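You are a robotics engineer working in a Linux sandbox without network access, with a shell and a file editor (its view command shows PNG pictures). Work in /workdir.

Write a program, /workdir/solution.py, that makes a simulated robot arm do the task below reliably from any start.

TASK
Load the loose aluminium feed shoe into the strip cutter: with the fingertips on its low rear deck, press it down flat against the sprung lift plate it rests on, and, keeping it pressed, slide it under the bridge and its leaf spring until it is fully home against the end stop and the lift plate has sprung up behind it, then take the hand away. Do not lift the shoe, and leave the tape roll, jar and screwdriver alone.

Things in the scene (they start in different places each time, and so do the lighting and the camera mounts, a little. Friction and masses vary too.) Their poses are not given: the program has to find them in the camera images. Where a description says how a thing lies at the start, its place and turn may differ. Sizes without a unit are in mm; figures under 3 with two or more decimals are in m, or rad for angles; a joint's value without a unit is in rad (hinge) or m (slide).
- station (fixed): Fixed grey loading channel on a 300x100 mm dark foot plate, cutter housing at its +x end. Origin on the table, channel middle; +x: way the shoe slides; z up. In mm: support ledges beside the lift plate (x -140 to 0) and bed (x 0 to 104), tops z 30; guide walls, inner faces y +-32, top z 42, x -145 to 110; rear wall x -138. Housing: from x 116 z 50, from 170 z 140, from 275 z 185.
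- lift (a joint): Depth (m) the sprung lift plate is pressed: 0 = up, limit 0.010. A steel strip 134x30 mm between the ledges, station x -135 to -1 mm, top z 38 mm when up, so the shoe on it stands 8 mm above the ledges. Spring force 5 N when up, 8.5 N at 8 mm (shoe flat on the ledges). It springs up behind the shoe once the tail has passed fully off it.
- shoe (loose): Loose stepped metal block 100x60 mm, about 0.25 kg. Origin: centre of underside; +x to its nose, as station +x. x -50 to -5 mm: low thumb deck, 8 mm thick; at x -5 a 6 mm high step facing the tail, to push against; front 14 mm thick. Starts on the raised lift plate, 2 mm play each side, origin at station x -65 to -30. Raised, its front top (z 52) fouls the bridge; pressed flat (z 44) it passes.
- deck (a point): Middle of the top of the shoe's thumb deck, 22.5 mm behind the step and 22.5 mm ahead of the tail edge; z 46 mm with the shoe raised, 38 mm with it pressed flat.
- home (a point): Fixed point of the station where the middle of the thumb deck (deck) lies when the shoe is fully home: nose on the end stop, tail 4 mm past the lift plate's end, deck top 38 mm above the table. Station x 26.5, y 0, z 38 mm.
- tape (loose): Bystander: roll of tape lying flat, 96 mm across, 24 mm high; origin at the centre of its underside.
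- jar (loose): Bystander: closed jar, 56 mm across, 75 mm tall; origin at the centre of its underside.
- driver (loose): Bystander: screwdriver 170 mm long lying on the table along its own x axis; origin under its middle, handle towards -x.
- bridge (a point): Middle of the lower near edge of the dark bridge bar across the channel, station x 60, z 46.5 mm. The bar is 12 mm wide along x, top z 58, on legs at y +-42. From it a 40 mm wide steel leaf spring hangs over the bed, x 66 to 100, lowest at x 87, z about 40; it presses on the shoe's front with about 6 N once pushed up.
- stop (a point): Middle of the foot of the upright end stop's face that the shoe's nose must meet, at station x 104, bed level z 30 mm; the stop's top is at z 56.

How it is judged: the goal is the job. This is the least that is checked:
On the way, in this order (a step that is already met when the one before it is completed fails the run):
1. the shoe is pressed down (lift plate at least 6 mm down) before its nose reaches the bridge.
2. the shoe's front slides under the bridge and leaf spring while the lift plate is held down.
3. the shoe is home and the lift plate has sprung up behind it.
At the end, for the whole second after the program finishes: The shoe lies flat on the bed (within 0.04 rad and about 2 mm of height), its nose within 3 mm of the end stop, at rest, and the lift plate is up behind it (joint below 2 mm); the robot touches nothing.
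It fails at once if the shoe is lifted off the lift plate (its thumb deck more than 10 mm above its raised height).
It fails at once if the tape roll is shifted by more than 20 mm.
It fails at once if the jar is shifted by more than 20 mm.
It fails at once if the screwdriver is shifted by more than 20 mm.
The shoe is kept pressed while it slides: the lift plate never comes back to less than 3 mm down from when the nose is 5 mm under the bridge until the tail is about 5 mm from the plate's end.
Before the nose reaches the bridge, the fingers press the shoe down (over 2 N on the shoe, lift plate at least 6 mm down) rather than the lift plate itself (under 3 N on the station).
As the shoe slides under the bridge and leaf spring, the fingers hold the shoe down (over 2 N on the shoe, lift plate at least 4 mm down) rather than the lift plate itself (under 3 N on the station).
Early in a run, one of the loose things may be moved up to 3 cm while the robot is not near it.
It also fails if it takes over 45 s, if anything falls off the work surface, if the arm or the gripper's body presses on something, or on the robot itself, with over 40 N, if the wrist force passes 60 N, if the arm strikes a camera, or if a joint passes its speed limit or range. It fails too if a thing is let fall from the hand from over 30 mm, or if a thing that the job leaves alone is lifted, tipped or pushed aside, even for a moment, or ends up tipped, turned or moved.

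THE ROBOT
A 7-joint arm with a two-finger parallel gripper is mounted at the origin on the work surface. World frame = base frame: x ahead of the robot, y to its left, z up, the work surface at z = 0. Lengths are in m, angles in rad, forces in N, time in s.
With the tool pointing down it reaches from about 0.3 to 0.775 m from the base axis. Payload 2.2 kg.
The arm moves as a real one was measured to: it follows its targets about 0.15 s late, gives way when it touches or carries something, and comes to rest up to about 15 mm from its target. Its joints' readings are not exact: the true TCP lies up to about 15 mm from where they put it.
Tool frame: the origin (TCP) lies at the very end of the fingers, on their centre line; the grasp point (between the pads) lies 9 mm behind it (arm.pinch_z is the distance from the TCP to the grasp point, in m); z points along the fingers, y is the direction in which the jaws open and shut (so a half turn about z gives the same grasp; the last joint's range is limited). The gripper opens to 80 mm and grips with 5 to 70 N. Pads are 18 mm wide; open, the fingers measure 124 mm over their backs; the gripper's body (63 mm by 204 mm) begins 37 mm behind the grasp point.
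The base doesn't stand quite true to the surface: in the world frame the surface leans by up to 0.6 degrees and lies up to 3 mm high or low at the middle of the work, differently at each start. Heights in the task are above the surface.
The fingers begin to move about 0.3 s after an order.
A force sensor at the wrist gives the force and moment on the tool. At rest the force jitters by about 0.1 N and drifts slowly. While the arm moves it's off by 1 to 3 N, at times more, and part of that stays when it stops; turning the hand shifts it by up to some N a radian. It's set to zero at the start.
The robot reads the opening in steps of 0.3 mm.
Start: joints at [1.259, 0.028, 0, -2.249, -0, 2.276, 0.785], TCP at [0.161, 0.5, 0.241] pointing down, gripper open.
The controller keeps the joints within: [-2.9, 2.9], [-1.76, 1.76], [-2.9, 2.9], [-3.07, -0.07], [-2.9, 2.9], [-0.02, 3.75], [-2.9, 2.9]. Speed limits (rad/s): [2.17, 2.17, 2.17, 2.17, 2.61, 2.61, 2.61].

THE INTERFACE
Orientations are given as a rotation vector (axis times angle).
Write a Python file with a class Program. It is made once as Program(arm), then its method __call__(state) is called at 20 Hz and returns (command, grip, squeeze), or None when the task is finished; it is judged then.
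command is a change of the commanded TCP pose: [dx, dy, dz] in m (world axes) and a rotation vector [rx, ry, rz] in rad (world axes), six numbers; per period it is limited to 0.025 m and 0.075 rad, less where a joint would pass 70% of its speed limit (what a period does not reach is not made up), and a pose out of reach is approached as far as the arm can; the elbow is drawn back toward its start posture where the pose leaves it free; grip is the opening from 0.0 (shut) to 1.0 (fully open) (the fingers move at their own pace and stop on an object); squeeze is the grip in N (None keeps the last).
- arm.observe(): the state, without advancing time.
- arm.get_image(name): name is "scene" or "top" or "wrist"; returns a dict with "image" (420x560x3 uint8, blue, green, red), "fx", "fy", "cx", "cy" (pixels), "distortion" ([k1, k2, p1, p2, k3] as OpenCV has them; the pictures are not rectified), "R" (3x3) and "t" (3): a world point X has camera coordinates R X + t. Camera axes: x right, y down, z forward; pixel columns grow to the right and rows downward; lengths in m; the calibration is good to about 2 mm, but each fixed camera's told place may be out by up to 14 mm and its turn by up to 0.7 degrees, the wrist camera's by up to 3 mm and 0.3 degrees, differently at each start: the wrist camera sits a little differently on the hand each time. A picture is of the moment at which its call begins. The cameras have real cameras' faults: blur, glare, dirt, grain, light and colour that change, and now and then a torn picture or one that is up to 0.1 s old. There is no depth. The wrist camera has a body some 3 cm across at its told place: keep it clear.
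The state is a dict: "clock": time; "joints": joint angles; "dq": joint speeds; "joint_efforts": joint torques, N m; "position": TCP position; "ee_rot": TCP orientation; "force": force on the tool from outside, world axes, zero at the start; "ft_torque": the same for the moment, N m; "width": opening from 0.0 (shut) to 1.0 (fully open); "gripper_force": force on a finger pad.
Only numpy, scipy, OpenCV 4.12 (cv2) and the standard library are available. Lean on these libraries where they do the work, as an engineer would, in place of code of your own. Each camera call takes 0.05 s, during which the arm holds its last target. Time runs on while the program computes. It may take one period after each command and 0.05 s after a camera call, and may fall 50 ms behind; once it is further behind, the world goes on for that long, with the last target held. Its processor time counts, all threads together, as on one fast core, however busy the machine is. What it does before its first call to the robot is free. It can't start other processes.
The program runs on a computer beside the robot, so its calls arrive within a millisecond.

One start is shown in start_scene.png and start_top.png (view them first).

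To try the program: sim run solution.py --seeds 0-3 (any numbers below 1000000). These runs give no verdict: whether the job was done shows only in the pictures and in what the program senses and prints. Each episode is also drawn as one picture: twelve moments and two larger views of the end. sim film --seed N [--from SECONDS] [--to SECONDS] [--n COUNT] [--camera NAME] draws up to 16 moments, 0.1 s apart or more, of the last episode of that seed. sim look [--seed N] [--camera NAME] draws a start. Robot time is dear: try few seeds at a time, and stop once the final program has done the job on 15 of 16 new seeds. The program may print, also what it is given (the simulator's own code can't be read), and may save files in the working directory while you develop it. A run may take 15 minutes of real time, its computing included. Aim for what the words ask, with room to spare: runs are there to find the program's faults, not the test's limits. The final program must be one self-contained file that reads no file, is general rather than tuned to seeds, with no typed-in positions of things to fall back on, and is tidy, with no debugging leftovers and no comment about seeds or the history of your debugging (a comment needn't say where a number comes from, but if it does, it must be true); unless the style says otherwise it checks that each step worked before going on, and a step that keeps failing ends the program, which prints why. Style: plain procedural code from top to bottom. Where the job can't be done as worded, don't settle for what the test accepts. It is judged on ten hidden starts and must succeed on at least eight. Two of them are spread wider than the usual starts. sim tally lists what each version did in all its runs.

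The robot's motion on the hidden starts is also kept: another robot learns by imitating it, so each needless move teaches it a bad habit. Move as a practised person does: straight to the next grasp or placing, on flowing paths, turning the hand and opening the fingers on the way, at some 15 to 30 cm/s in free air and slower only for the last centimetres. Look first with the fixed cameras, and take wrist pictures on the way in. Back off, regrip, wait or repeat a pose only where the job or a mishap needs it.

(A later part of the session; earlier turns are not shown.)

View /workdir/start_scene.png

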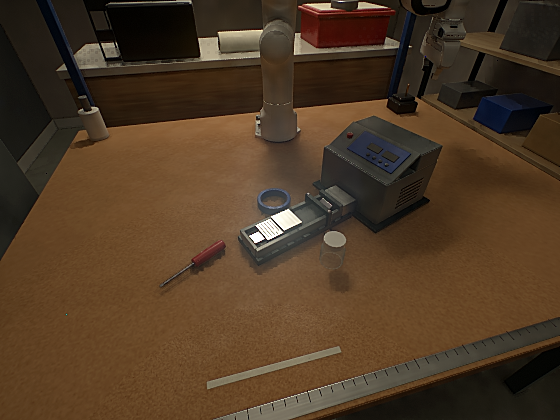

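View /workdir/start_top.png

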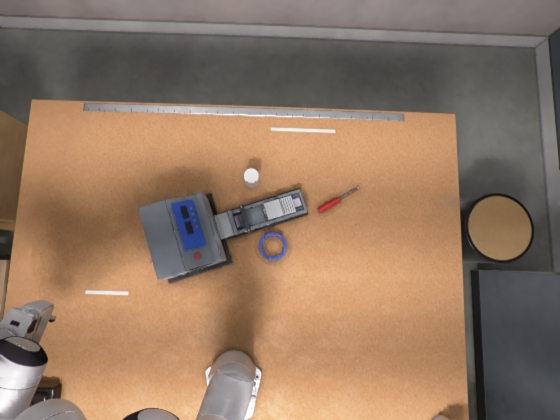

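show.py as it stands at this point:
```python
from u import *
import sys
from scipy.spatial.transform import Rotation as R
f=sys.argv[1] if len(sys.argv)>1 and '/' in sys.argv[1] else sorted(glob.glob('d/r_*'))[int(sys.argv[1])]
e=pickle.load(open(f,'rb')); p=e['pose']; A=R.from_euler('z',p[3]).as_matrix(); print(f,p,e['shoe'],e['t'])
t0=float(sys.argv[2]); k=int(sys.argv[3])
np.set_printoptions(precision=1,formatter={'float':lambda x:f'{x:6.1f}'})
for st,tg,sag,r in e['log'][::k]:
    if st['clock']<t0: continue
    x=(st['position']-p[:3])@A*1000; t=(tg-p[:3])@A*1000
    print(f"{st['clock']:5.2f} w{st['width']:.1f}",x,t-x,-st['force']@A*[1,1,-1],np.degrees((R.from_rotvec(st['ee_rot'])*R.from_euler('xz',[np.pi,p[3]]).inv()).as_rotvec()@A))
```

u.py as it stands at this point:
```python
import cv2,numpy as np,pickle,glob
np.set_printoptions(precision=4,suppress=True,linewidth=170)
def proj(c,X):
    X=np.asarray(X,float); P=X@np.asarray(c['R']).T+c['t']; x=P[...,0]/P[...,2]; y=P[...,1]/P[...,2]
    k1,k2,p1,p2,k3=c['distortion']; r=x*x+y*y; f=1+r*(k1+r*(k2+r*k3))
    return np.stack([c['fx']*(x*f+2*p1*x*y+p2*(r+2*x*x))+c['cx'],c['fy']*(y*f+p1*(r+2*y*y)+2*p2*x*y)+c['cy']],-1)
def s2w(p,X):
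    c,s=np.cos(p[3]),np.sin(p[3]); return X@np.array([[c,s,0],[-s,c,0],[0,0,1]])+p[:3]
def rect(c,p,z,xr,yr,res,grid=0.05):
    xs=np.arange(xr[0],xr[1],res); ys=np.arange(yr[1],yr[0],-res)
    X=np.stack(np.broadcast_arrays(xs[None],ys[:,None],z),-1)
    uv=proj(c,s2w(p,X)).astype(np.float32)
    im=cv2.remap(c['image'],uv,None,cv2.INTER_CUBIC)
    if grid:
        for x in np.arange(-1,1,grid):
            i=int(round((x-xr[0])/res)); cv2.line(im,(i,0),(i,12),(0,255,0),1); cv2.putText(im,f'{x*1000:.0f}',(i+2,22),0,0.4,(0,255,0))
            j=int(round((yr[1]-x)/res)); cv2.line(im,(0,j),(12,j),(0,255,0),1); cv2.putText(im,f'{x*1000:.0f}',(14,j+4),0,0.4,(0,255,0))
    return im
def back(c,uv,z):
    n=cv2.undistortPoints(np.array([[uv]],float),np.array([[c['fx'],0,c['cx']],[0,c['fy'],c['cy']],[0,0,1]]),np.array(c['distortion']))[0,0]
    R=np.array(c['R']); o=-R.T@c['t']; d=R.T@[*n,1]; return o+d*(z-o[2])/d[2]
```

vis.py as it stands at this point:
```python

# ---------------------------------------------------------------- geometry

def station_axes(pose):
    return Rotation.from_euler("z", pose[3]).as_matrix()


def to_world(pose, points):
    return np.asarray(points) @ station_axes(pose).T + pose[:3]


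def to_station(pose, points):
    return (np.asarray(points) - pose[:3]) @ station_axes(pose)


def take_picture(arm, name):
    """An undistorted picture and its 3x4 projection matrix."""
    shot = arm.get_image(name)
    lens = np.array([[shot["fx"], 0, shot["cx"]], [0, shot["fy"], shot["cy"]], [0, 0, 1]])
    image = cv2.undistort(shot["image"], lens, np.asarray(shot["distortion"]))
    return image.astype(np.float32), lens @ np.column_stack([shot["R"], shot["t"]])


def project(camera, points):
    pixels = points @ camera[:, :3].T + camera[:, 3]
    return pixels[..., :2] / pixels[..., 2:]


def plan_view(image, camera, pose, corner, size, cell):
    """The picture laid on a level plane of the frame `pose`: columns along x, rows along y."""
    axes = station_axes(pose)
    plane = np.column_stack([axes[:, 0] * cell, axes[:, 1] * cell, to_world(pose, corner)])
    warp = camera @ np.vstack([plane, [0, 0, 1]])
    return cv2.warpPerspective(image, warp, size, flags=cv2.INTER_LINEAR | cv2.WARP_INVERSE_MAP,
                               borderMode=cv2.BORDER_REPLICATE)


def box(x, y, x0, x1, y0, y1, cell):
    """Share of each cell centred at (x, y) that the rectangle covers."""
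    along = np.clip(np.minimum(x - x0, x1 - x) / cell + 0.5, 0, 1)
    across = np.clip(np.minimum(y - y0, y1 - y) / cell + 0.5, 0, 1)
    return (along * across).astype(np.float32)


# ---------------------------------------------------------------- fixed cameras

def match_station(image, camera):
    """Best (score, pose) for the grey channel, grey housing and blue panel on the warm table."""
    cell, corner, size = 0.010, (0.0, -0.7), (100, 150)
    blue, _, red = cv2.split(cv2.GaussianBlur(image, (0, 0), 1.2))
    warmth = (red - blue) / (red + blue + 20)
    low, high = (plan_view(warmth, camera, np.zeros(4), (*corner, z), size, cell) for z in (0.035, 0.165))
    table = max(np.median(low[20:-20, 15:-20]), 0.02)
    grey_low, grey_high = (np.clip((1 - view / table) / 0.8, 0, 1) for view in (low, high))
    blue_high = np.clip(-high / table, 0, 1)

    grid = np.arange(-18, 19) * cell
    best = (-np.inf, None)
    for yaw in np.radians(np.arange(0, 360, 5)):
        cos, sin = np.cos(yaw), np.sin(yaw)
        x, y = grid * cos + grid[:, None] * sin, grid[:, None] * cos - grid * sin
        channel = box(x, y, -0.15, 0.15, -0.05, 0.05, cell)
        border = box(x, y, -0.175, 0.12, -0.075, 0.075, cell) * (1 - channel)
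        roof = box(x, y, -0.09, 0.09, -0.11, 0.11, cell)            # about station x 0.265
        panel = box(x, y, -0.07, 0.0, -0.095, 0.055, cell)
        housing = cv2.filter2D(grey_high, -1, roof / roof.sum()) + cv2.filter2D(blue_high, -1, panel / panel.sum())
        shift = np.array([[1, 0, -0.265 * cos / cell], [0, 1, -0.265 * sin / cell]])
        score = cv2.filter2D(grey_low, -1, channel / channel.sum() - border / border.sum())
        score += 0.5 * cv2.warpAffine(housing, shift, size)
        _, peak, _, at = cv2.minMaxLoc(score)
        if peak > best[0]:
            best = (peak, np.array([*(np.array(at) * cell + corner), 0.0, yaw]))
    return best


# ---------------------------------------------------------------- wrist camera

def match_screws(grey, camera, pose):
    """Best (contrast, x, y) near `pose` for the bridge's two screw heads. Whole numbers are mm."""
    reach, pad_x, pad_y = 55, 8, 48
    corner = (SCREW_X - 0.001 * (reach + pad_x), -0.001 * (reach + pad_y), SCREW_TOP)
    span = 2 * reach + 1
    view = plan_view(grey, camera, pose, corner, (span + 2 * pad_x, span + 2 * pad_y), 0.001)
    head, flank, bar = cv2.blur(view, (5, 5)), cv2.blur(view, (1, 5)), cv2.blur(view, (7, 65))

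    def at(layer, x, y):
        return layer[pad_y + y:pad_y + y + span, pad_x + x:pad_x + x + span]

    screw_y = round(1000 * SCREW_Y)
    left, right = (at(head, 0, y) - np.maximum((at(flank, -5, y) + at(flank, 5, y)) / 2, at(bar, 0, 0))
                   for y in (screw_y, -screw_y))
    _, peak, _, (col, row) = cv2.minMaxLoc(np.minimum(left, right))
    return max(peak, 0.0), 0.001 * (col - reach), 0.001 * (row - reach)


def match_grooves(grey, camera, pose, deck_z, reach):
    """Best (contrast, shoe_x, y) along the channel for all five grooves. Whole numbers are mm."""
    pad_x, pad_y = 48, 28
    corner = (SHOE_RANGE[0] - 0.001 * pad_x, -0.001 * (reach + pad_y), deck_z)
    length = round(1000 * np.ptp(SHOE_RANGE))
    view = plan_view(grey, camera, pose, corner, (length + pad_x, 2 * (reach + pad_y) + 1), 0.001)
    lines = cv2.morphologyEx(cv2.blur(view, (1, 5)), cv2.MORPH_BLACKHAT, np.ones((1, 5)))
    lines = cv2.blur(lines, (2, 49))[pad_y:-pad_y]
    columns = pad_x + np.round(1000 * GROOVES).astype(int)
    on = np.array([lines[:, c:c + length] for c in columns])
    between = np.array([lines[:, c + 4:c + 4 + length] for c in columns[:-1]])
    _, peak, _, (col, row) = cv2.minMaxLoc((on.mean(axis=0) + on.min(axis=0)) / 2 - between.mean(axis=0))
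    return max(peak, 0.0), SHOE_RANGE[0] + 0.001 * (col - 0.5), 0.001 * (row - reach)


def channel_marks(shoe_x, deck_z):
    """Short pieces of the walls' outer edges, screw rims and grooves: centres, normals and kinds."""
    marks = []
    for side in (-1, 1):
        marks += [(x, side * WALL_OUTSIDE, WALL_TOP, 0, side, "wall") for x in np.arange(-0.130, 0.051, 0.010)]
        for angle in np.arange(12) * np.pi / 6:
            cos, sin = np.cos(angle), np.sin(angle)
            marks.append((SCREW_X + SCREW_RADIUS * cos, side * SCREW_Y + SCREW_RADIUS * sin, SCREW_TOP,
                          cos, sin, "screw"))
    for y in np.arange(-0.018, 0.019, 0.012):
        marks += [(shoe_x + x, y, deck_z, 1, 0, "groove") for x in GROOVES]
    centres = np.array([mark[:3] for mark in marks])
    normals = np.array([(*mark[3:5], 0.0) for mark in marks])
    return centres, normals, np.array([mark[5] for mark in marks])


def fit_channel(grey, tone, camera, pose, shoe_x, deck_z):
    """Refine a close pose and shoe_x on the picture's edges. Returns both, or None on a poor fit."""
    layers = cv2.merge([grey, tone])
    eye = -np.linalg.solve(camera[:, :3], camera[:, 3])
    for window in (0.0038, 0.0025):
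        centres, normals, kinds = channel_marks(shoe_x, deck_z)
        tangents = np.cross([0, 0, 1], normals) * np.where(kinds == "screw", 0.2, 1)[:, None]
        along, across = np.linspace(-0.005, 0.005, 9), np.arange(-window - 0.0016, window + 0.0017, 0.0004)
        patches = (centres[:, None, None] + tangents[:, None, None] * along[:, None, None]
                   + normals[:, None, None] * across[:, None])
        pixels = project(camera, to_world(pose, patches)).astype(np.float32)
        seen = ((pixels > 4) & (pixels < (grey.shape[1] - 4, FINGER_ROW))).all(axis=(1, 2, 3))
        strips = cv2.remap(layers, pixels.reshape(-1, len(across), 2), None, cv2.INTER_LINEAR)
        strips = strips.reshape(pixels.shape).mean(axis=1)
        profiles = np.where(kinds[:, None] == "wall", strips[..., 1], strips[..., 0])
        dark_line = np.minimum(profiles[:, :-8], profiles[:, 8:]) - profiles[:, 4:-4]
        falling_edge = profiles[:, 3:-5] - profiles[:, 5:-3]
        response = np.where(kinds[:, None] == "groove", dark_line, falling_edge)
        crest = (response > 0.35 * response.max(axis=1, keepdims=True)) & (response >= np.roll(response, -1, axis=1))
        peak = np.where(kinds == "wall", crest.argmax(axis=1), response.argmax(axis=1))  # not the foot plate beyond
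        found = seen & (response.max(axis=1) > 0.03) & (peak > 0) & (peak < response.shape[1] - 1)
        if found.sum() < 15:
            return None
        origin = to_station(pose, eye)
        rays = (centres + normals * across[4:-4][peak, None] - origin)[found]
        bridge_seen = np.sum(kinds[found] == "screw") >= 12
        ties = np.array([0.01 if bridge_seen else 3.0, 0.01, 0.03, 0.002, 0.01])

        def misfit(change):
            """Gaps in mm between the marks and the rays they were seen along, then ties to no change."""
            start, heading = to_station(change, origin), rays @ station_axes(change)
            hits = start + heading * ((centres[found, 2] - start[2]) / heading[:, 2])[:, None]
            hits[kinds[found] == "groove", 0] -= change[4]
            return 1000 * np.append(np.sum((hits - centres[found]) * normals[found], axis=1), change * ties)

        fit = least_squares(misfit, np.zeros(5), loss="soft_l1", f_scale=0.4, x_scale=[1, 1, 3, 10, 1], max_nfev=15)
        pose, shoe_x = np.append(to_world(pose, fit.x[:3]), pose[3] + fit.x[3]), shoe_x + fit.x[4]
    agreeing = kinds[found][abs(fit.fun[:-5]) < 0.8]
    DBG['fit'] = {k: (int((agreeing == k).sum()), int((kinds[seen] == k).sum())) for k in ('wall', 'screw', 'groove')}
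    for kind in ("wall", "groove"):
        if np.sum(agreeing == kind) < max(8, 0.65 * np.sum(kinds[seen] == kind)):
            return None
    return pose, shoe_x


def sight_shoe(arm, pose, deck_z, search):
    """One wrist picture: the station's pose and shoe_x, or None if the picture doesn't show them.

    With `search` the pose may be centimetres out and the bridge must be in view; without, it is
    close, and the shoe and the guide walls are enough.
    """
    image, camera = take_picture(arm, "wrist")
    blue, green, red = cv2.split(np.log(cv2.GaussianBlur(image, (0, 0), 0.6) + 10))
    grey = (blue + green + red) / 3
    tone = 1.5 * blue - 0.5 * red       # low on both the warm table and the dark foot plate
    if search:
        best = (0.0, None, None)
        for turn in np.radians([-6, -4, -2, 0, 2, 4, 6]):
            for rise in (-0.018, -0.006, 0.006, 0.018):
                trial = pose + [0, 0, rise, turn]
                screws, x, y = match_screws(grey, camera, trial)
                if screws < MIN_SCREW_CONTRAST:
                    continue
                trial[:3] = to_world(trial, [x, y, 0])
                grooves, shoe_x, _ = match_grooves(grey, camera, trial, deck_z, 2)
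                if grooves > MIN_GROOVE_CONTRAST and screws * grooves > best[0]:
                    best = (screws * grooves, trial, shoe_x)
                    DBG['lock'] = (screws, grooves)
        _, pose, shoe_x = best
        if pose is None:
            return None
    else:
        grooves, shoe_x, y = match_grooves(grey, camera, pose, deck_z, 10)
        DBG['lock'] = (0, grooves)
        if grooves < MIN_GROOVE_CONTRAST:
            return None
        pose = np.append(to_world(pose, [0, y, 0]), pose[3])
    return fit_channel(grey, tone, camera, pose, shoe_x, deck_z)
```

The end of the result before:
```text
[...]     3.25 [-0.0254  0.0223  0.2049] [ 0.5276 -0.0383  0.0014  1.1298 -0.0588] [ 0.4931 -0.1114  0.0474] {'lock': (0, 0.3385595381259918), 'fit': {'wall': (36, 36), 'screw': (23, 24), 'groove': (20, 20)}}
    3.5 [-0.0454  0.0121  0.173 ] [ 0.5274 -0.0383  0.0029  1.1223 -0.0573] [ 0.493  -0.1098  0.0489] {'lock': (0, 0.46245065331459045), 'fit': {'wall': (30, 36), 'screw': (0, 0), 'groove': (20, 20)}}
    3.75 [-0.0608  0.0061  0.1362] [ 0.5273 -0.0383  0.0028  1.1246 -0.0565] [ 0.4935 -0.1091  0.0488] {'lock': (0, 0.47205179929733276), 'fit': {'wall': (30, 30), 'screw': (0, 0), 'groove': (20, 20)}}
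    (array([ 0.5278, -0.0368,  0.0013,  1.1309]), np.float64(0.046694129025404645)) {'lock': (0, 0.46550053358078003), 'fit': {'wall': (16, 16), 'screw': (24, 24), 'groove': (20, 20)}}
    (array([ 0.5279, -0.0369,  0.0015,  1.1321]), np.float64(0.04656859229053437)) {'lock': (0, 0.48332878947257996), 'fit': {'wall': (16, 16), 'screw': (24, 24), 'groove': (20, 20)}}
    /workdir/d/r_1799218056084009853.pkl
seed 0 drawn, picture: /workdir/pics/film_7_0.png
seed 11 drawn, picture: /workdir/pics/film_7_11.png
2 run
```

```bash
cd /workdir; python3 show.py -1 2.5 3; python3 show.py -2 3.5 3;  python3 -c "
from u import *
d=[pickle.load(open(f,'rb')) for f in sorted(glob.glob('d/r_*'))]
cv2.imwrite('m.png',np.hstack([cv2.resize(e['pics'][-1]['image'],None,fx=1.6,fy=1.6) for e in d]))"
```

View /workdir/m.png

```text
d/r_1799218058145221836.pkl [ 0.606  -0.0335  0.0104  1.1182] -0.03600813518470618 [4.3667, 6.4667, 11.4667]
 2.62 w1.0 [  49.1  113.3  228.2] [ -12.4  -43.2   -3.1] [   0.3    0.1   -0.4] [  -2.0   -0.7    1.2]
 2.77 w1.0 [  34.8   81.0  227.7] [  -9.9  -37.6   -2.7] [  -1.3    0.4   -0.9] [  -1.5   -0.2    1.2]
 2.92 w1.0 [  22.2   52.7  227.3] [  -7.2  -31.8   -2.5] [  -0.3    1.0   -0.3] [  -1.0    0.2    1.1]
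 3.12 w1.0 [  10.0   23.1  225.8] [ -10.0  -19.7  -13.5] [  -0.4    0.6    0.1] [  -0.4    0.6    1.0]
 3.32 w1.0 [  -4.4    5.4  213.1] [ -10.5   -5.4  -27.6] [   1.1    1.7   -0.1] [   0.5    0.8    0.6]
 3.47 w0.9 [ -15.6    3.1  195.1] [ -12.3   -4.3  -38.8] [   0.0   -0.1    0.4] [   2.0    1.2    0.2]
 3.67 w0.6 [ -27.3    0.5  165.7] [  -9.0   -2.2  -31.9] [  -0.3    0.1    0.5] [   2.5    1.2   -0.0]
 3.87 w0.4 [ -39.4    0.4  133.9] [  -6.7   -2.5  -30.2] [  -0.2    0.4   -0.5] [   1.8    0.8   -0.1]
 4.07 w0.1 [ -49.0    0.9  104.2] [  -3.7   -3.2  -26.0] [   0.6   -0.1    0.1] [   0.9    0.2   -0.1]
 4.22 w0.0 [ -53.8    0.7   85.1] [  -1.4   -3.3  -20.3] [   0.5    0.5    0.5] [   0.5   -0.0   -0.0]
 4.37 w0.0 [ -57.0    0.5   68.3] [   0.8   -3.3  -10.8] [   0.1   -0.4   -0.8] [   0.2   -0.1    0.0]
 4.52 w0.0 [ -58.1    0.1   57.9] [   1.9   -3.0   -4.2] [   0.0    0.0   -0.8] [  -0.0   -0.3   -0.0]
 4.67 w0.0 [ -57.4   -0.0   54.5] [   1.1   -2.9   -4.5] [   0.2    0.1   -0.3] [  -0.1   -0.6   -0.1]
 4.82 w0.0 [ -56.5    0.2   52.7] [  -0.1   -3.2   -6.3] [  -0.0    0.1   -0.0] [  -0.1   -0.9   -0.1]
 4.97 w0.0 [ -56.5    0.8   49.2] [  -0.5   -3.8   -6.4] [  -0.1    0.1    0.2] [   0.0   -1.0   -0.1]
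 5.12 w0.0 [ -57.1    1.2   45.2] [  -0.1   -4.5   -6.0] [  -0.2   -0.3    1.1] [   0.0   -0.8    0.2]
 5.27 w0.0 [ -57.2    1.0   43.6] [  -0.2   -4.6   -7.4] [   0.0   -0.1    2.8] [  -0.1   -0.7    0.7]
 5.42 w0.0 [ -57.3    0.9   42.2] [  -0.2   -4.7   -8.9] [  -0.6   -0.3    3.1] [  -0.2   -0.6    1.1]
 5.57 w0.0 [ -57.3    0.9   40.1] [  -0.4   -4.9   -9.5] [  -0.3   -0.3    4.4] [  -0.2   -0.4    1.1]
 5.72 w0.0 [ -57.3    0.9   38.0] [  -0.5   -5.0   -9.9] [  -0.4   -0.5    5.2] [  -0.2   -0.3    0.9]
 5.87 w0.0 [ -57.4    0.4   37.2] [  -0.7   -4.7  -11.2] [  -0.1   -1.6    8.7] [  -0.2   -0.2    0.6]
 6.02 w0.0 [ -57.4    0.1   37.1] [  -0.7   -4.5  -12.7] [  -0.5   -1.6    9.3] [  -0.2   -0.1    0.4]
 6.17 w0.0 [ -57.5   -0.1   37.1] [  -0.8   -4.2  -14.0] [  -0.3   -2.0   10.8] [  -0.2   -0.1    0.2]
 6.32 w0.0 [ -57.5   -0.3   37.0] [  -0.8   -4.0  -14.9] [  -0.2   -2.0   12.0] [  -0.2   -0.1    0.1]
 6.47 w0.0 [ -57.6   -0.5   37.0] [  -0.4   -3.7  -15.6] [  -0.2   -2.3   13.2] [  -0.2   -0.1    0.0]
 6.62 w0.0 [ -57.6   -0.7   37.0] [   4.0   -3.4  -16.1] [   0.3   -2.3   13.7] [  -0.2   -0.1   -0.0]
 6.77 w0.0 [ -57.0   -1.1   37.0] [  11.8   -2.9  -16.7] [   2.7   -1.1   13.1] [  -0.2    0.1   -0.1]
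 6.92 w0.0 [ -52.2   -1.3   37.0] [  16.0   -2.5  -16.9] [   3.5   -1.6   13.8] [  -0.3    0.1   -0.1]
 7.07 w0.0 [ -42.4   -1.2   37.0] [  15.3   -2.3  -17.1] [   3.5   -2.8   15.6] [  -0.4   -0.2   -0.0]
 7.22 w0.0 [ -33.6   -1.2   37.1] [  15.5   -2.2  -17.2] [   3.5   -3.6   15.8] [  -0.6   -0.4   -0.0]
 7.37 w0.0 [ -24.8   -1.1   37.2] [  15.7   -2.1  -17.2] [   3.8   -3.7   16.5] [  -0.7   -0.5   -0.0]
 7.52 w0.0 [ -15.2   -1.0   37.3] [  15.1   -2.1  -17.2] [   3.6   -3.5   16.2] [  -0.9   -0.5   -0.0]
 7.67 w0.0 [  -5.9   -0.9   37.4] [  14.6   -2.0  -17.4] [   3.9   -4.1   15.7] [  -0.7   -0.4   -0.0]
 7.82 w0.0 [   2.9   -0.8   37.4] [  13.0   -2.0  -17.4] [   3.5   -3.9   16.2] [  -0.4   -0.3   -0.0]
 7.97 w0.0 [   7.5   -0.8   37.5] [  14.0   -1.9  -17.1] [   8.3   -4.9   17.6] [  -0.2    0.1   -0.1]
 8.12 w0.0 [   9.3   -0.8   37.6] [  17.5   -1.8  -17.0] [   8.5   -4.8   16.7] [   0.1    0.3   -0.2]
 8.27 w0.0 [  15.9   -0.7   37.6] [  15.2   -1.7  -16.9] [   7.1   -4.1   16.3] [   0.1    0.3   -0.2]
 8.42 w0.0 [  22.5   -0.7   37.7] [  11.6   -1.7  -17.0] [   5.7   -4.2   16.2] [  -0.0    0.1   -0.1]
 8.57 w0.0 [  27.6   -0.6   37.7] [   9.5   -1.6  -16.9] [   5.6   -4.2   16.4] [  -0.1   -0.1   -0.0]
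 8.72 w0.0 [  29.7   -0.6   37.7] [  10.3   -1.6  -16.8] [   6.1   -4.3   16.7] [   0.0   -0.1   -0.0]
 8.87 w0.0 [  32.4   -0.6   37.8] [  10.6   -1.5  -16.8] [   6.0   -4.5   16.0] [   0.0   -0.1   -0.0]
 9.02 w0.0 [  33.7   -0.6   37.8] [  12.3   -1.4  -16.8] [   8.3   -4.3   16.4] [   0.1    0.1   -0.1]
 9.17 w0.0 [  33.8   -0.6   37.8] [  15.2   -1.4  -16.7] [  10.3   -4.6   17.1] [   0.2    0.3   -0.1]
 9.32 w0.0 [  33.9   -0.6   37.9] [  18.1   -1.3  -16.5] [  12.3   -4.6   17.1] [   0.2    0.5   -0.1]
 9.47 w0.0 [  34.1   -0.6   37.9] [  21.0   -1.2  -16.2] [  14.1   -4.6   17.1] [   0.3    0.6   -0.2]
 9.62 w0.0 [  34.2   -0.6   37.9] [  23.9   -1.1  -16.0] [  16.0   -4.6   17.4] [   0.3    0.7   -0.2]
 9.77 w0.0 [  37.6   -1.3   37.9] [  23.4   -0.3  -16.1] [  13.9   -2.9   15.9] [   0.2    0.6   -0.1]
 9.92 w0.0 [  41.2   -1.9   38.0] [  22.9    0.7  -16.1] [  13.9   -2.5   15.9] [   0.1    0.4   -0.1]
10.07 w0.0 [  44.1   -2.3   38.0] [  23.0    1.4  -16.2] [  13.7   -1.9   15.6] [   0.0    0.3   -0.0]
10.22 w0.0 [  45.2   -2.5   37.9] [  24.9    1.9  -15.7] [  17.0   -3.6   18.4] [  -0.0    0.3    0.0]
10.37 w0.0 [  45.3   -2.5   38.0] [  27.8    2.3  -15.3] [  19.0   -3.3   17.9] [  -0.1    0.3   -0.0]
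10.52 w0.0 [  45.4   -2.4   38.0] [  30.7    2.6  -15.2] [  20.5   -2.2   16.4] [  -0.1    0.4   -0.0]
10.67 w0.0 [  45.5   -2.4   38.1] [  33.6    3.0  -15.1] [  22.5   -2.0   16.7] [  -0.0    0.5   -0.0]
10.82 w0.0 [  45.6   -2.4   38.1] [  36.5    3.3  -15.0] [  24.6   -2.1   16.6] [   0.0    0.6   -0.0]
10.97 w0.0 [  45.7   -2.4   38.1] [  38.9    3.7  -14.8] [  26.5   -2.1   16.9] [   0.1    0.7   -0.0]
11.12 w0.0 [  45.8   -2.4   38.2] [  40.2    4.0  -14.6] [  28.1   -2.1   16.9] [   0.1    0.8   -0.0]
11.27 w0.0 [  45.8   -2.4   38.2] [  41.1    4.4  -14.4] [  28.7   -1.8   16.9] [   0.1    0.8   -0.0]
11.42 w0.0 [  45.9   -2.4   38.2] [  41.5    4.7  -14.3] [  29.4   -1.5   16.9] [   0.1    0.7   -0.0]
11.57 w0.0 [  45.9   -2.3   38.2] [  32.7    4.7  -14.3] [  29.5   -1.4   17.0] [   0.1    0.7   -0.0]
11.72 w0.0 [  45.6   -2.5   38.1] [  25.1    4.8  -14.2] [  24.3   -3.3   17.2] [   0.1    0.8   -0.0]
11.87 w0.0 [  45.3   -2.5   38.0] [  19.1    4.8  -14.1] [  19.4   -3.8   18.8] [   0.2    0.6   -0.1]
12.02 w0.0 [  45.0   -2.5   37.9] [  14.4    4.8  -14.0] [  15.0   -3.6   19.2] [   0.4    0.4   -0.3]
12.17 w0.0 [  44.8   -2.5   37.8] [  10.9    4.8  -13.9] [  11.6   -3.2   18.5] [   0.5    0.1   -0.4]
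12.32 w0.0 [  44.7   -2.5   37.8] [   8.0    4.8  -13.9] [   9.0   -3.0   18.2] [   0.3   -0.2   -0.5]
12.47 w0.0 [  44.7   -2.5   37.7] [   5.8    4.8  -13.8] [   6.9   -2.9   17.9] [   0.1   -0.4   -0.4]
12.62 w0.0 [  44.6   -2.5   37.7] [   3.2    4.7   -9.4] [   5.4   -2.5   17.6] [  -0.1   -0.6   -0.3]
12.77 w0.0 [  44.5   -2.6   37.9] [  -1.6    4.5    8.2] [   2.8   -1.1   11.0] [  -0.1   -0.6   -0.3]
12.92 w0.0 [  44.3   -3.1   38.8] [  -7.1    4.5   30.6] [  -0.1   -0.3   -1.1] [  -0.2   -0.7   -0.2]
13.07 w0.0 [  43.0   -8.4   51.7] [ -11.3    9.4   40.5] [  -0.9    0.3   -0.9] [  -1.1   -1.2   -0.1]
13.22 w0.0 [  37.9  -11.9   78.4] [ -10.9   12.5   32.8] [   0.3    0.1    0.6] [  -1.5   -1.3   -0.2]
13.37 w0.0 [  32.2  -10.4  103.7] [  -8.7   10.7   21.8] [  -0.3    0.1    0.1] [  -1.0   -1.1   -0.2]
13.52 w0.0 [  28.5   -8.2  120.1] [  -7.3    8.3   15.1] [  -0.5   -0.8    0.4] [  -0.5   -0.9   -0.2]
13.67 w0.0 [  26.0   -7.1  129.7] [  -5.7    7.1    9.2] [  -0.1    0.1    0.2] [  -0.1   -0.7   -0.2]
13.87 w0.0 [  24.5   -6.2  135.9] [  -4.3    6.2    3.1] [  -0.0   -0.2    0.5] [   0.2   -0.6   -0.2]
14.07 w0.0 [  24.3   -5.6  135.7] [  -4.0    5.6    3.3] [  -0.3   -0.2    0.1] [   0.3   -0.5   -0.2]
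d/r_1799218056084009853.pkl [ 0.5274 -0.0383  0.0029  1.1223] -0.057330988412277566 [4.25, 5.9, 11.25]
 3.50 w0.6 [ -45.4   12.0  172.8] [ -13.5  -10.2  -40.8] [   0.2    0.4    1.3] [   1.6    0.9    0.3]
 3.70 w0.3 [ -58.2    7.0  143.3] [  -8.3   -8.0  -33.9] [  -0.6   -0.7    0.9] [   1.2    0.6    0.3]
 3.90 w0.1 [ -69.0    3.8  113.0] [  -4.6   -7.2  -31.1] [  -0.0    0.5   -1.0] [   0.7    0.3    0.3]
 4.05 w0.0 [ -74.1    2.0   91.4] [  -2.5   -6.5  -24.7] [  -0.1   -0.1    0.1] [   0.4   -0.0    0.3]
 4.20 w0.0 [ -78.3    2.0   71.6] [   0.4   -7.4  -14.9] [   0.4   -0.6   -1.3] [   0.2    0.0    0.2]
 4.35 w0.0 [ -80.0    1.6   59.4] [   2.2   -7.4   -6.6] [   0.2    0.4   -0.6] [  -0.0    0.0    0.2]
 4.50 w0.0 [ -79.7   -0.1   54.4] [   1.9   -5.8   -5.3] [   0.3    0.1   -0.1] [  -0.1   -0.2    0.1]
 4.65 w0.0 [ -78.8   -0.7   52.2] [   1.0   -5.1   -6.6] [   0.1    0.0    0.1] [  -0.1   -0.4    0.1]
 4.80 w0.0 [ -78.5   -0.3   49.1] [   0.5   -5.4   -7.1] [  -0.1   -0.1    0.3] [  -0.1   -0.6   -0.0]
 4.95 w0.0 [ -78.3   -0.1   45.5] [   0.1   -5.6   -7.0] [   0.3    0.1    0.6] [  -0.1   -0.7   -0.1]
 5.10 w0.0 [ -78.4   -0.1   42.7] [  -0.1   -5.5   -7.4] [   0.5   -1.1    2.4] [  -0.0   -0.7    0.1]
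 5.25 w0.0 [ -78.5   -0.2   40.7] [  -0.1   -5.4   -8.3] [   0.2   -0.7    3.1] [  -0.1   -0.6    0.5]
 5.40 w0.0 [ -78.6   -0.4   38.7] [  -0.2   -5.1   -9.1] [  -0.2   -0.9    4.2] [  -0.1   -0.5    0.9]
 5.55 w0.0 [ -78.5   -1.1   37.8] [  -0.5   -4.2  -10.5] [   0.1   -1.8    8.0] [  -0.2   -0.4    1.0]
 5.70 w0.0 [ -78.5   -1.4   37.7] [  -0.7   -3.6  -11.8] [   0.5   -2.4   10.7] [  -0.3   -0.3    0.8]
 5.85 w0.0 [ -78.5   -1.7   37.7] [  -0.9   -2.9  -12.7] [   0.4   -2.4   12.5] [  -0.3   -0.2    0.6]
 6.00 w0.0 [ -78.5   -2.0   37.6] [   1.9   -2.4  -13.2] [   0.4   -2.6   13.8] [  -0.3   -0.2    0.4]
 6.15 w0.0 [ -78.2   -2.2   37.7] [   9.0   -1.8  -13.8] [   2.2   -1.4   12.6] [  -0.3   -0.1    0.2]
 6.30 w0.0 [ -75.1   -2.7   37.6] [  14.8   -1.0  -14.9] [   3.4   -0.2   11.3] [  -0.4    0.0   -0.0]
 6.45 w0.0 [ -66.2   -2.7   37.6] [  14.9   -0.5  -15.4] [   3.6   -1.6   13.6] [  -0.5   -0.1   -0.0]
 6.60 w0.0 [ -57.2   -2.6   37.6] [  15.0   -0.3  -15.9] [   3.1   -1.8   14.1] [  -0.5   -0.3   -0.0]
 6.75 w0.0 [ -49.1   -2.4   37.6] [  15.8   -0.1  -16.2] [   3.5   -2.1   15.2] [  -0.6   -0.3   -0.0]
 6.90 w0.0 [ -39.9   -2.3   37.6] [  15.7    0.1  -16.4] [   4.1   -1.8   15.9] [  -0.8   -0.3   -0.0]
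 7.05 w0.0 [ -30.6   -2.1   37.7] [  15.3    0.3  -16.4] [   3.9   -3.1   16.2] [  -0.9   -0.3   -0.0]
 7.20 w0.0 [ -21.5   -1.9   37.7] [  15.3    0.4  -16.4] [   4.1   -2.6   15.9] [  -0.9   -0.3    0.0]
 7.35 w0.0 [ -12.4   -1.8   37.7] [  15.2    0.5  -16.6] [   4.0   -2.9   15.0] [  -0.7   -0.2    0.0]
 7.50 w0.0 [  -3.3   -1.6   37.7] [  14.5    0.6  -16.7] [   3.8   -3.3   15.7] [  -0.5   -0.2   -0.0]
 7.65 w0.0 [   5.8   -1.4   37.8] [  12.0    0.7  -16.7] [   3.5   -2.8   16.1] [  -0.3   -0.2   -0.0]
 7.80 w0.0 [   9.5   -1.4   37.8] [  13.5    0.8  -16.4] [   8.1   -3.1   16.9] [  -0.0    0.1   -0.2]
 7.95 w0.0 [  11.0   -1.4   37.9] [  17.0    1.0  -16.3] [   8.6   -3.4   16.4] [   0.1    0.3   -0.3]
 8.10 w0.0 [  16.9   -1.2   37.9] [  14.9    1.1  -16.3] [   7.4   -2.7   16.0] [   0.1    0.2   -0.2]
 8.25 w0.0 [  22.6   -1.1   37.9] [  12.2    1.1  -16.1] [   6.1   -2.3   15.7] [   0.0    0.1   -0.1]
 8.40 w0.0 [  28.0   -1.1   37.9] [   9.8    1.2  -16.1] [   5.6   -2.6   15.9] [  -0.0   -0.1   -0.0]
 8.55 w0.0 [  31.0   -1.0   37.9] [   9.8    1.3  -16.2] [   6.0   -2.5   16.0] [  -0.0   -0.1    0.0]
 8.70 w0.0 [  33.4   -1.0   37.9] [  10.4    1.4  -16.2] [   5.9   -2.4   15.9] [  -0.0   -0.1    0.0]
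 8.85 w0.0 [  35.8   -0.9   37.9] [  11.0    1.5  -16.2] [   9.2   -1.8   16.0] [   0.0    0.0   -0.0]
 9.00 w0.0 [  35.8   -0.9   37.9] [  14.0    1.6  -16.1] [   9.5   -2.4   16.6] [   0.1    0.2   -0.1]
 9.15 w0.0 [  35.9   -0.9   38.0] [  16.9    1.8  -16.0] [  11.7   -2.4   16.8] [   0.2    0.3   -0.2]
 9.30 w0.0 [  36.1   -0.9   38.0] [  19.7    1.9  -15.8] [  13.8   -2.4   16.8] [   0.2    0.5   -0.2]
 9.45 w0.0 [  36.2   -0.9   38.0] [  22.6    2.1  -15.6] [  15.5   -2.3   17.0] [   0.2    0.6   -0.3]
 9.60 w0.0 [  38.8   -1.1   38.0] [  23.0    2.4  -15.7] [  14.0   -1.5   16.0] [   0.2    0.5   -0.2]
 9.75 w0.0 [  42.6   -1.4   38.0] [  22.2    2.9  -15.7] [  14.0   -1.5   16.1] [   0.1    0.3   -0.1]
 9.90 w0.0 [  45.5   -1.6   38.0] [  22.3    3.3  -15.6] [  14.4   -0.9   15.9] [   0.1    0.2   -0.1]
10.05 w0.0 [  46.2   -1.6   38.0] [  24.7    3.6  -15.1] [  17.4   -2.2   18.2] [   0.1    0.2    0.0]
10.20 w0.0 [  46.3   -1.6   38.1] [  27.5    3.9  -14.8] [  19.0   -1.2   16.5] [   0.0    0.3    0.0]
10.35 w0.0 [  46.4   -1.6   38.1] [  30.4    4.1  -14.7] [  20.9   -1.0   16.5] [   0.1    0.4   -0.0]
10.50 w0.0 [  46.5   -1.6   38.1] [  33.3    4.3  -14.6] [  22.9   -0.9   16.6] [   0.1    0.5   -0.0]
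10.65 w0.0 [  46.6   -1.6   38.2] [  36.2    4.6  -14.5] [  25.0   -1.0   16.9] [   0.2    0.6   -0.0]
10.80 w0.0 [  46.7   -1.6   38.2] [  38.3    4.8  -14.3] [  27.1   -1.0   17.0] [   0.2    0.6   -0.0]
10.95 w0.0 [  46.7   -1.6   38.2] [  39.3    5.0  -14.1] [  28.7   -0.5   16.9] [   0.2    0.7   -0.0]
11.10 w0.0 [  46.8   -1.6   38.2] [  39.9    5.3  -13.9] [  29.2   -0.4   17.0] [   0.2    0.7   -0.0]
11.25 w0.0 [  46.8   -1.6   38.2] [  37.2    5.4  -13.8] [  29.7   -0.1   17.0] [   0.2    0.7   -0.0]
11.40 w0.0 [  46.7   -1.6   38.2] [  28.5    5.4  -13.8] [  28.0   -0.9   17.0] [   0.2    0.7   -0.0]
11.55 w0.0 [  46.4   -1.6   38.1] [  21.5    5.5  -13.7] [  22.5   -2.1   18.0] [   0.2    0.6   -0.1]
11.70 w0.0 [  46.2   -1.6   38.0] [  15.9    5.5  -13.5] [  17.9   -3.2   20.7] [   0.3    0.4   -0.2]
11.85 w0.0 [  46.0   -1.6   37.9] [  11.6    5.4  -13.5] [  13.7   -2.3   19.5] [   0.5    0.2   -0.4]
12.00 w0.0 [  45.8   -1.6   37.9] [   8.3    5.5  -13.5] [  10.5   -2.0   18.9] [   0.5   -0.0   -0.5]
12.15 w0.0 [  45.7   -1.6   37.8] [   5.8    5.5  -13.4] [   8.1   -1.8   18.6] [   0.3   -0.3   -0.4]
12.30 w0.0 [  45.6   -1.6   37.8] [   3.8    5.5  -13.3] [   6.4   -1.7   18.0] [   0.1   -0.4   -0.3]
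12.45 w0.0 [  45.6   -1.6   37.8] [   0.4    5.2   -4.5] [   4.8   -1.4   17.1] [  -0.0   -0.5   -0.3]
12.60 w0.0 [  45.5   -1.8   38.1] [  -4.8    4.7   16.4] [   1.6    0.2    6.6] [  -0.1   -0.6   -0.2]
12.75 w0.0 [  44.9   -2.9   40.8] [  -9.8    4.9   37.0] [  -0.1   -0.5   -1.6] [  -0.3   -0.7   -0.1]
12.90 w0.0 [  42.3   -8.3   59.1] [ -12.5    9.7   40.5] [   0.6   -0.1   -0.5] [  -1.1   -1.1   -0.2]
13.05 w0.0 [  36.9  -10.1   86.9] [ -11.3   10.8   29.9] [   0.5    0.8    0.6] [  -1.0   -1.1   -0.2]
13.20 w0.0 [  32.1   -8.1  109.8] [  -9.6    8.4   19.8] [   0.6   -0.1    0.7] [  -0.5   -1.0   -0.3]
13.35 w0.0 [  29.1   -6.3  123.9] [  -8.5    6.4   13.6] [  -0.1   -0.1    0.0] [  -0.1   -0.9   -0.2]
13.55 w0.0 [  26.6   -5.5  134.0] [  -6.3    5.5    5.0] [   0.5   -0.2    0.6] [   0.2   -0.6   -0.2]
13.75 w0.0 [  25.8   -4.9  135.9] [  -5.5    5.0    3.1] [   0.1   -0.1   -0.0] [   0.3   -0.4    0.0]
```

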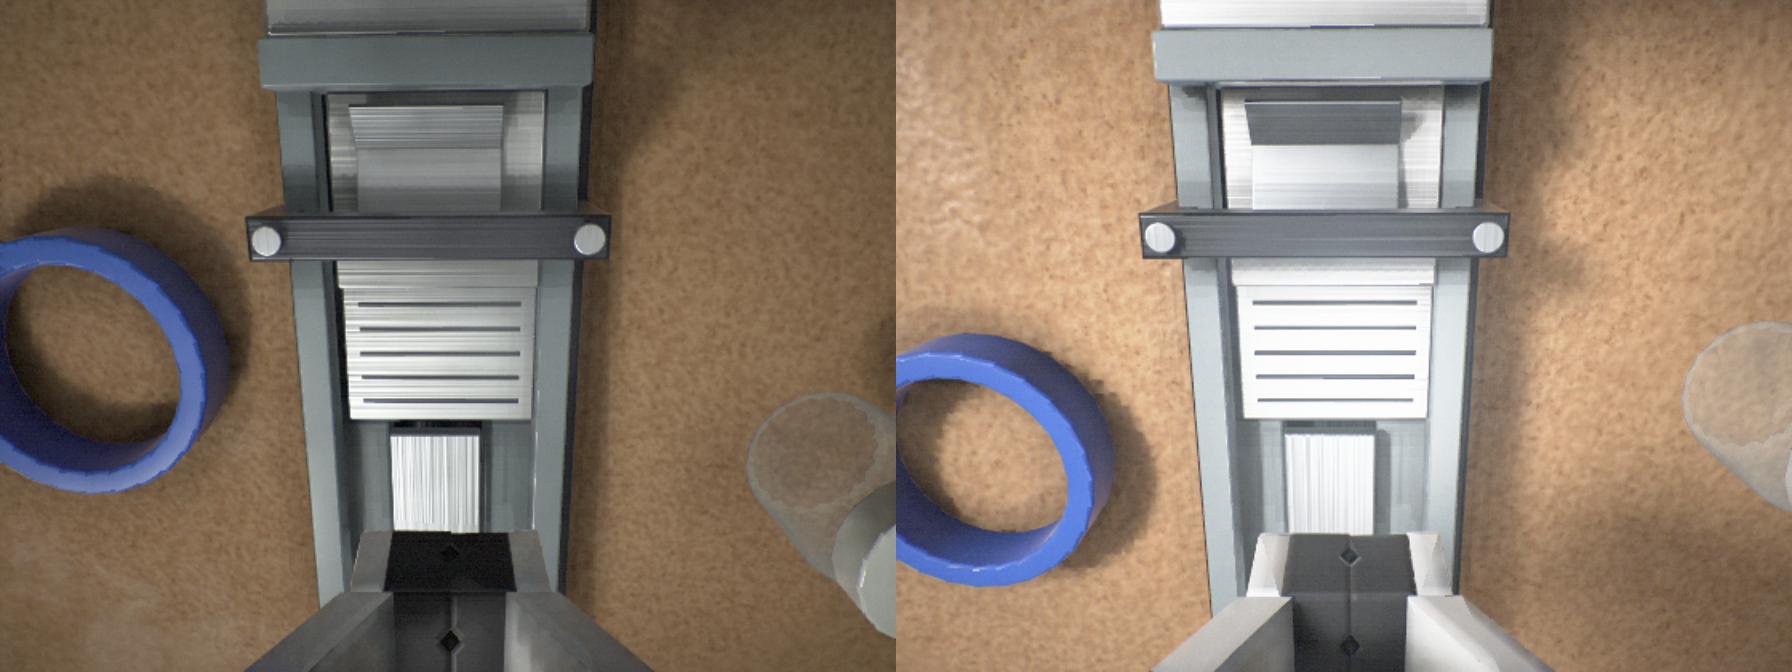

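```bash
cd /workdir; python3 - <<'E'
s=open('vis.py').read()
s=s.replace('''    lines = cv2.blur(lines, (2, 49))[pad_y:-pad_y]
''','''    # A groove runs on to both sides of the lift plate, unlike the dark gap at the plate's end.
    middle, ends = cv2.blur(lines, (2, 31)), cv2.blur(lines, (2, 9))
    lines = np.minimum(middle, (np.roll(ends, 20, axis=0) + np.roll(ends, -20, axis=0)) / 2)[pad_y:-pad_y]
''')
s=s.replace('''    _, peak, _, (col, row) = cv2.minMaxLoc((on.mean(axis=0) + on.min(axis=0)) / 2 - between.mean(axis=0))
''','''    score = (on.mean(axis=0) + on.min(axis=0)) / 2 - between.mean(axis=0)
    _, peak, _, (col, row) = cv2.minMaxLoc(score)
    DBG['second'] = round(float(score[:, abs(np.arange(length) - col) > 4].max() / max(peak, 1e-6)), 2)
''')
s=s.replace('''def fit_channel(grey, tone, camera, pose, shoe_x, deck_z):
    """Refine a close pose and shoe_x on the picture's edges. Returns both, or None on a poor fit."""''','''def fit_channel(grey, tone, camera, pose, shoe_x, deck_z, with_bridge):
    """Refine a close pose and shoe_x on the picture's edges. Returns both, or None on a poor fit.

    Without the bridge nothing tells where the station lies along its own x, so that is held.
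    """''')
s=s.replace('''        bridge_seen = np.sum(kinds[found] == "screw") >= 12
        ties = np.array([0.01 if bridge_seen else 3.0, 0.01, 0.03, 0.002, 0.01])
''','')
s=s.replace('''    for window in (0.0038, 0.0025):
''','''    ties = np.array([0.01 if with_bridge else 3.0, 0.01, 0.03, 0.002, 0.01])
    needed = ("wall", "groove", "screw") if with_bridge else ("wall", "groove")
    for window in (0.0038, 0.0025):
''')
s=s.replace('''axis=(1, 2, 3))
''','''axis=(1, 2, 3)) & np.isin(kinds, needed)
''')
s=s.replace('''    for kind in ("wall", "groove"):
        if np.sum(agreeing == kind) < max(8, 0.65''','''    for kind in needed:
        if np.sum(agreeing == kind) < max(8, 0.6''')
s=s[:s.index('def sight_shoe')]+'''def sight_shoe(arm, pose, deck_z, pose_is_close):
    """One wrist picture: the station's pose and shoe_x, or None if the picture doesn't show them.

    With the bridge in view `pose` may be centimetres out. If it is known to be close, the grooves
    and guide walls are enough.
    """
    image, camera = take_picture(arm, "wrist")
    blue, green, red = cv2.split(np.log(cv2.GaussianBlur(image, (0, 0), 0.6) + 10))
    grey = (blue + green + red) / 3
    tone = 1.5 * blue - 0.5 * red       # low on both the warm table and the dark foot plate

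    matches = []
    for turn in np.radians([-6, -4, -2, 0, 2, 4, 6]):
        for rise in (-0.018, -0.006, 0.006, 0.018):
            trial = pose + [0, 0, rise, turn]
            screws, x, y = match_screws(grey, camera, trial)
            if screws > MIN_SCREW_CONTRAST:
                trial[:3] = to_world(trial, [x, y, 0])
                grooves, shoe_x, _ = match_grooves(grey, camera, trial, deck_z, 2)
                if grooves > MIN_GROOVE_CONTRAST:
                    matches.append((screws * grooves, trial, shoe_x, (round(screws, 2), round(grooves, 2), DBG['second'])))
    if matches:
        _, trial, shoe_x, DBG['lock'] = max(matches, key=lambda match: match[0])
        if sighting := fit_channel(grey, tone, camera, trial, shoe_x, deck_z, with_bridge=True):
            return sighting
    if pose_is_close:
        grooves, shoe_x, y = match_grooves(grey, camera, pose, deck_z, 10)
        DBG['lock'] = (0, round(grooves, 2), DBG['second'])
        if grooves > MIN_GROOVE_CONTRAST:
            trial = np.append(to_world(pose, [0, y, 0]), pose[3])
            return fit_channel(grey, tone, camera, trial, shoe_x, deck_z, with_bridge=False)
    return None
'''
open('vis.py','w').write(s)
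E
cat > t3.py <<'E'
exec(open('head.py').read()); DBG={}; exec(open('vis.py').read())
import pickle,glob,time,sys
np.set_printoptions(precision=4,suppress=True,linewidth=170)
class A:
    def __init__(s,c): s.c=c
    def get_image(s,n): return s.c
for f in sorted(glob.glob('d/r_*'))[int(sys.argv[1]):]:
    e=pickle.load(open(f,'rb')); print(f,e['pose'])
    for i,c in enumerate(e['pics']):
        if c['name']!='wrist': continue
        t=time.process_time(); DBG.clear()
        g=sight_shoe(A(c),e['pose'],.046 if c['st']['clock']<e['t'][0] else .038,True)
        print(i,to_station(e['pose'],c['st']['position']),DBG.get('lock',0),g and np.r_[g],list(DBG.get('fit',{}).values()),round(time.process_time()-t,3))
E
python3 t3.py 0
```

```text
d/r_1799218056084009853.pkl [ 0.5274 -0.0383  0.0029  1.1223]
1 [0.02   0.063  0.2351] (0.66, 0.25, 0.45) [ 0.5266 -0.0375  0.0059  1.122  -0.0567] [(30, 30), (17, 24), (16, 16)] 0.066
2 [0.0014 0.0328 0.2294] (0.69, 0.29, 0.45) [ 0.5274 -0.0382  0.0025  1.1254 -0.0583] [(34, 34), (24, 24), (20, 20)] 0.055
3 [-0.0255  0.0223  0.2047] (0.73, 0.29, 0.52) [ 0.5276 -0.0384  0.0015  1.1299 -0.0587] [(36, 36), (23, 24), (20, 20)] 0.05
4 [-0.0454  0.012   0.1728] (0, 0.43, 0.43) [ 0.5274 -0.0383  0.0033  1.1206 -0.0571] [(27, 36), (0, 0), (20, 20)] 0.04
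5 [-0.0608  0.006   0.1359] (0, 0.46, 0.43) [ 0.5273 -0.0383  0.0027  1.1239 -0.0565] [(30, 30), (0, 0), (20, 20)] 0.049
6 [ 0.0277 -0.0058  0.1299] (0.54, 0.31, 0.72) [ 0.5279 -0.0368  0.0015  1.1318  0.0547] [(16, 16), (24, 24), (20, 20)] 0.054
7 [ 0.026  -0.0052  0.136 ] (0.61, 0.33, 0.7) [ 0.5279 -0.0369  0.0014  1.1312  0.0547] [(16, 16), (23, 24), (20, 20)] 0.063
d/r_1799218058145221836.pkl [ 0.606  -0.0335  0.0104  1.1182]
1 [0.0186 0.0443 0.2271] (0.55, 0.18, 0.44) [ 0.6054 -0.0332  0.0126  1.1083 -0.0349] [(30, 30), (20, 24), (20, 20)] 0.064
2 [0.0043 0.0129 0.2218] (0.56, 0.18, 0.44) [ 0.6057 -0.0337  0.0109  1.1115 -0.0358] [(32, 32), (24, 24), (20, 20)] 0.063
3 [-0.0156  0.0031  0.1951] (0.48, 0.25, 0.44) [ 0.6061 -0.0335  0.0104  1.1174 -0.036 ] [(34, 34), (24, 24), (20, 20)] 0.067
4 [-0.0302  0.0002  0.1577] (0, 0.31, 0.42) [ 0.6064 -0.0337  0.0074  1.1205 -0.0361] [(31, 32), (0, 0), (20, 20)] 0.085
5 [-0.0439  0.0003  0.12  ] (0, 0.34, 0.42) [ 0.6064 -0.0337  0.0105  1.1189 -0.0343] [(26, 26), (0, 0), (20, 20)] 0.057
6 [ 0.026  -0.0071  0.1297] (0.52, 0.29, 0.6) [ 0.6068 -0.0326  0.0107  1.1191  0.0546] [(16, 16), (24, 24), (20, 20)] 0.068
7 [ 0.0245 -0.0062  0.1359] (0.48, 0.26, 0.61) [ 0.6068 -0.0328  0.0107  1.1195  0.0547] [(16, 16), (24, 24), (20, 20)] 0.068
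```

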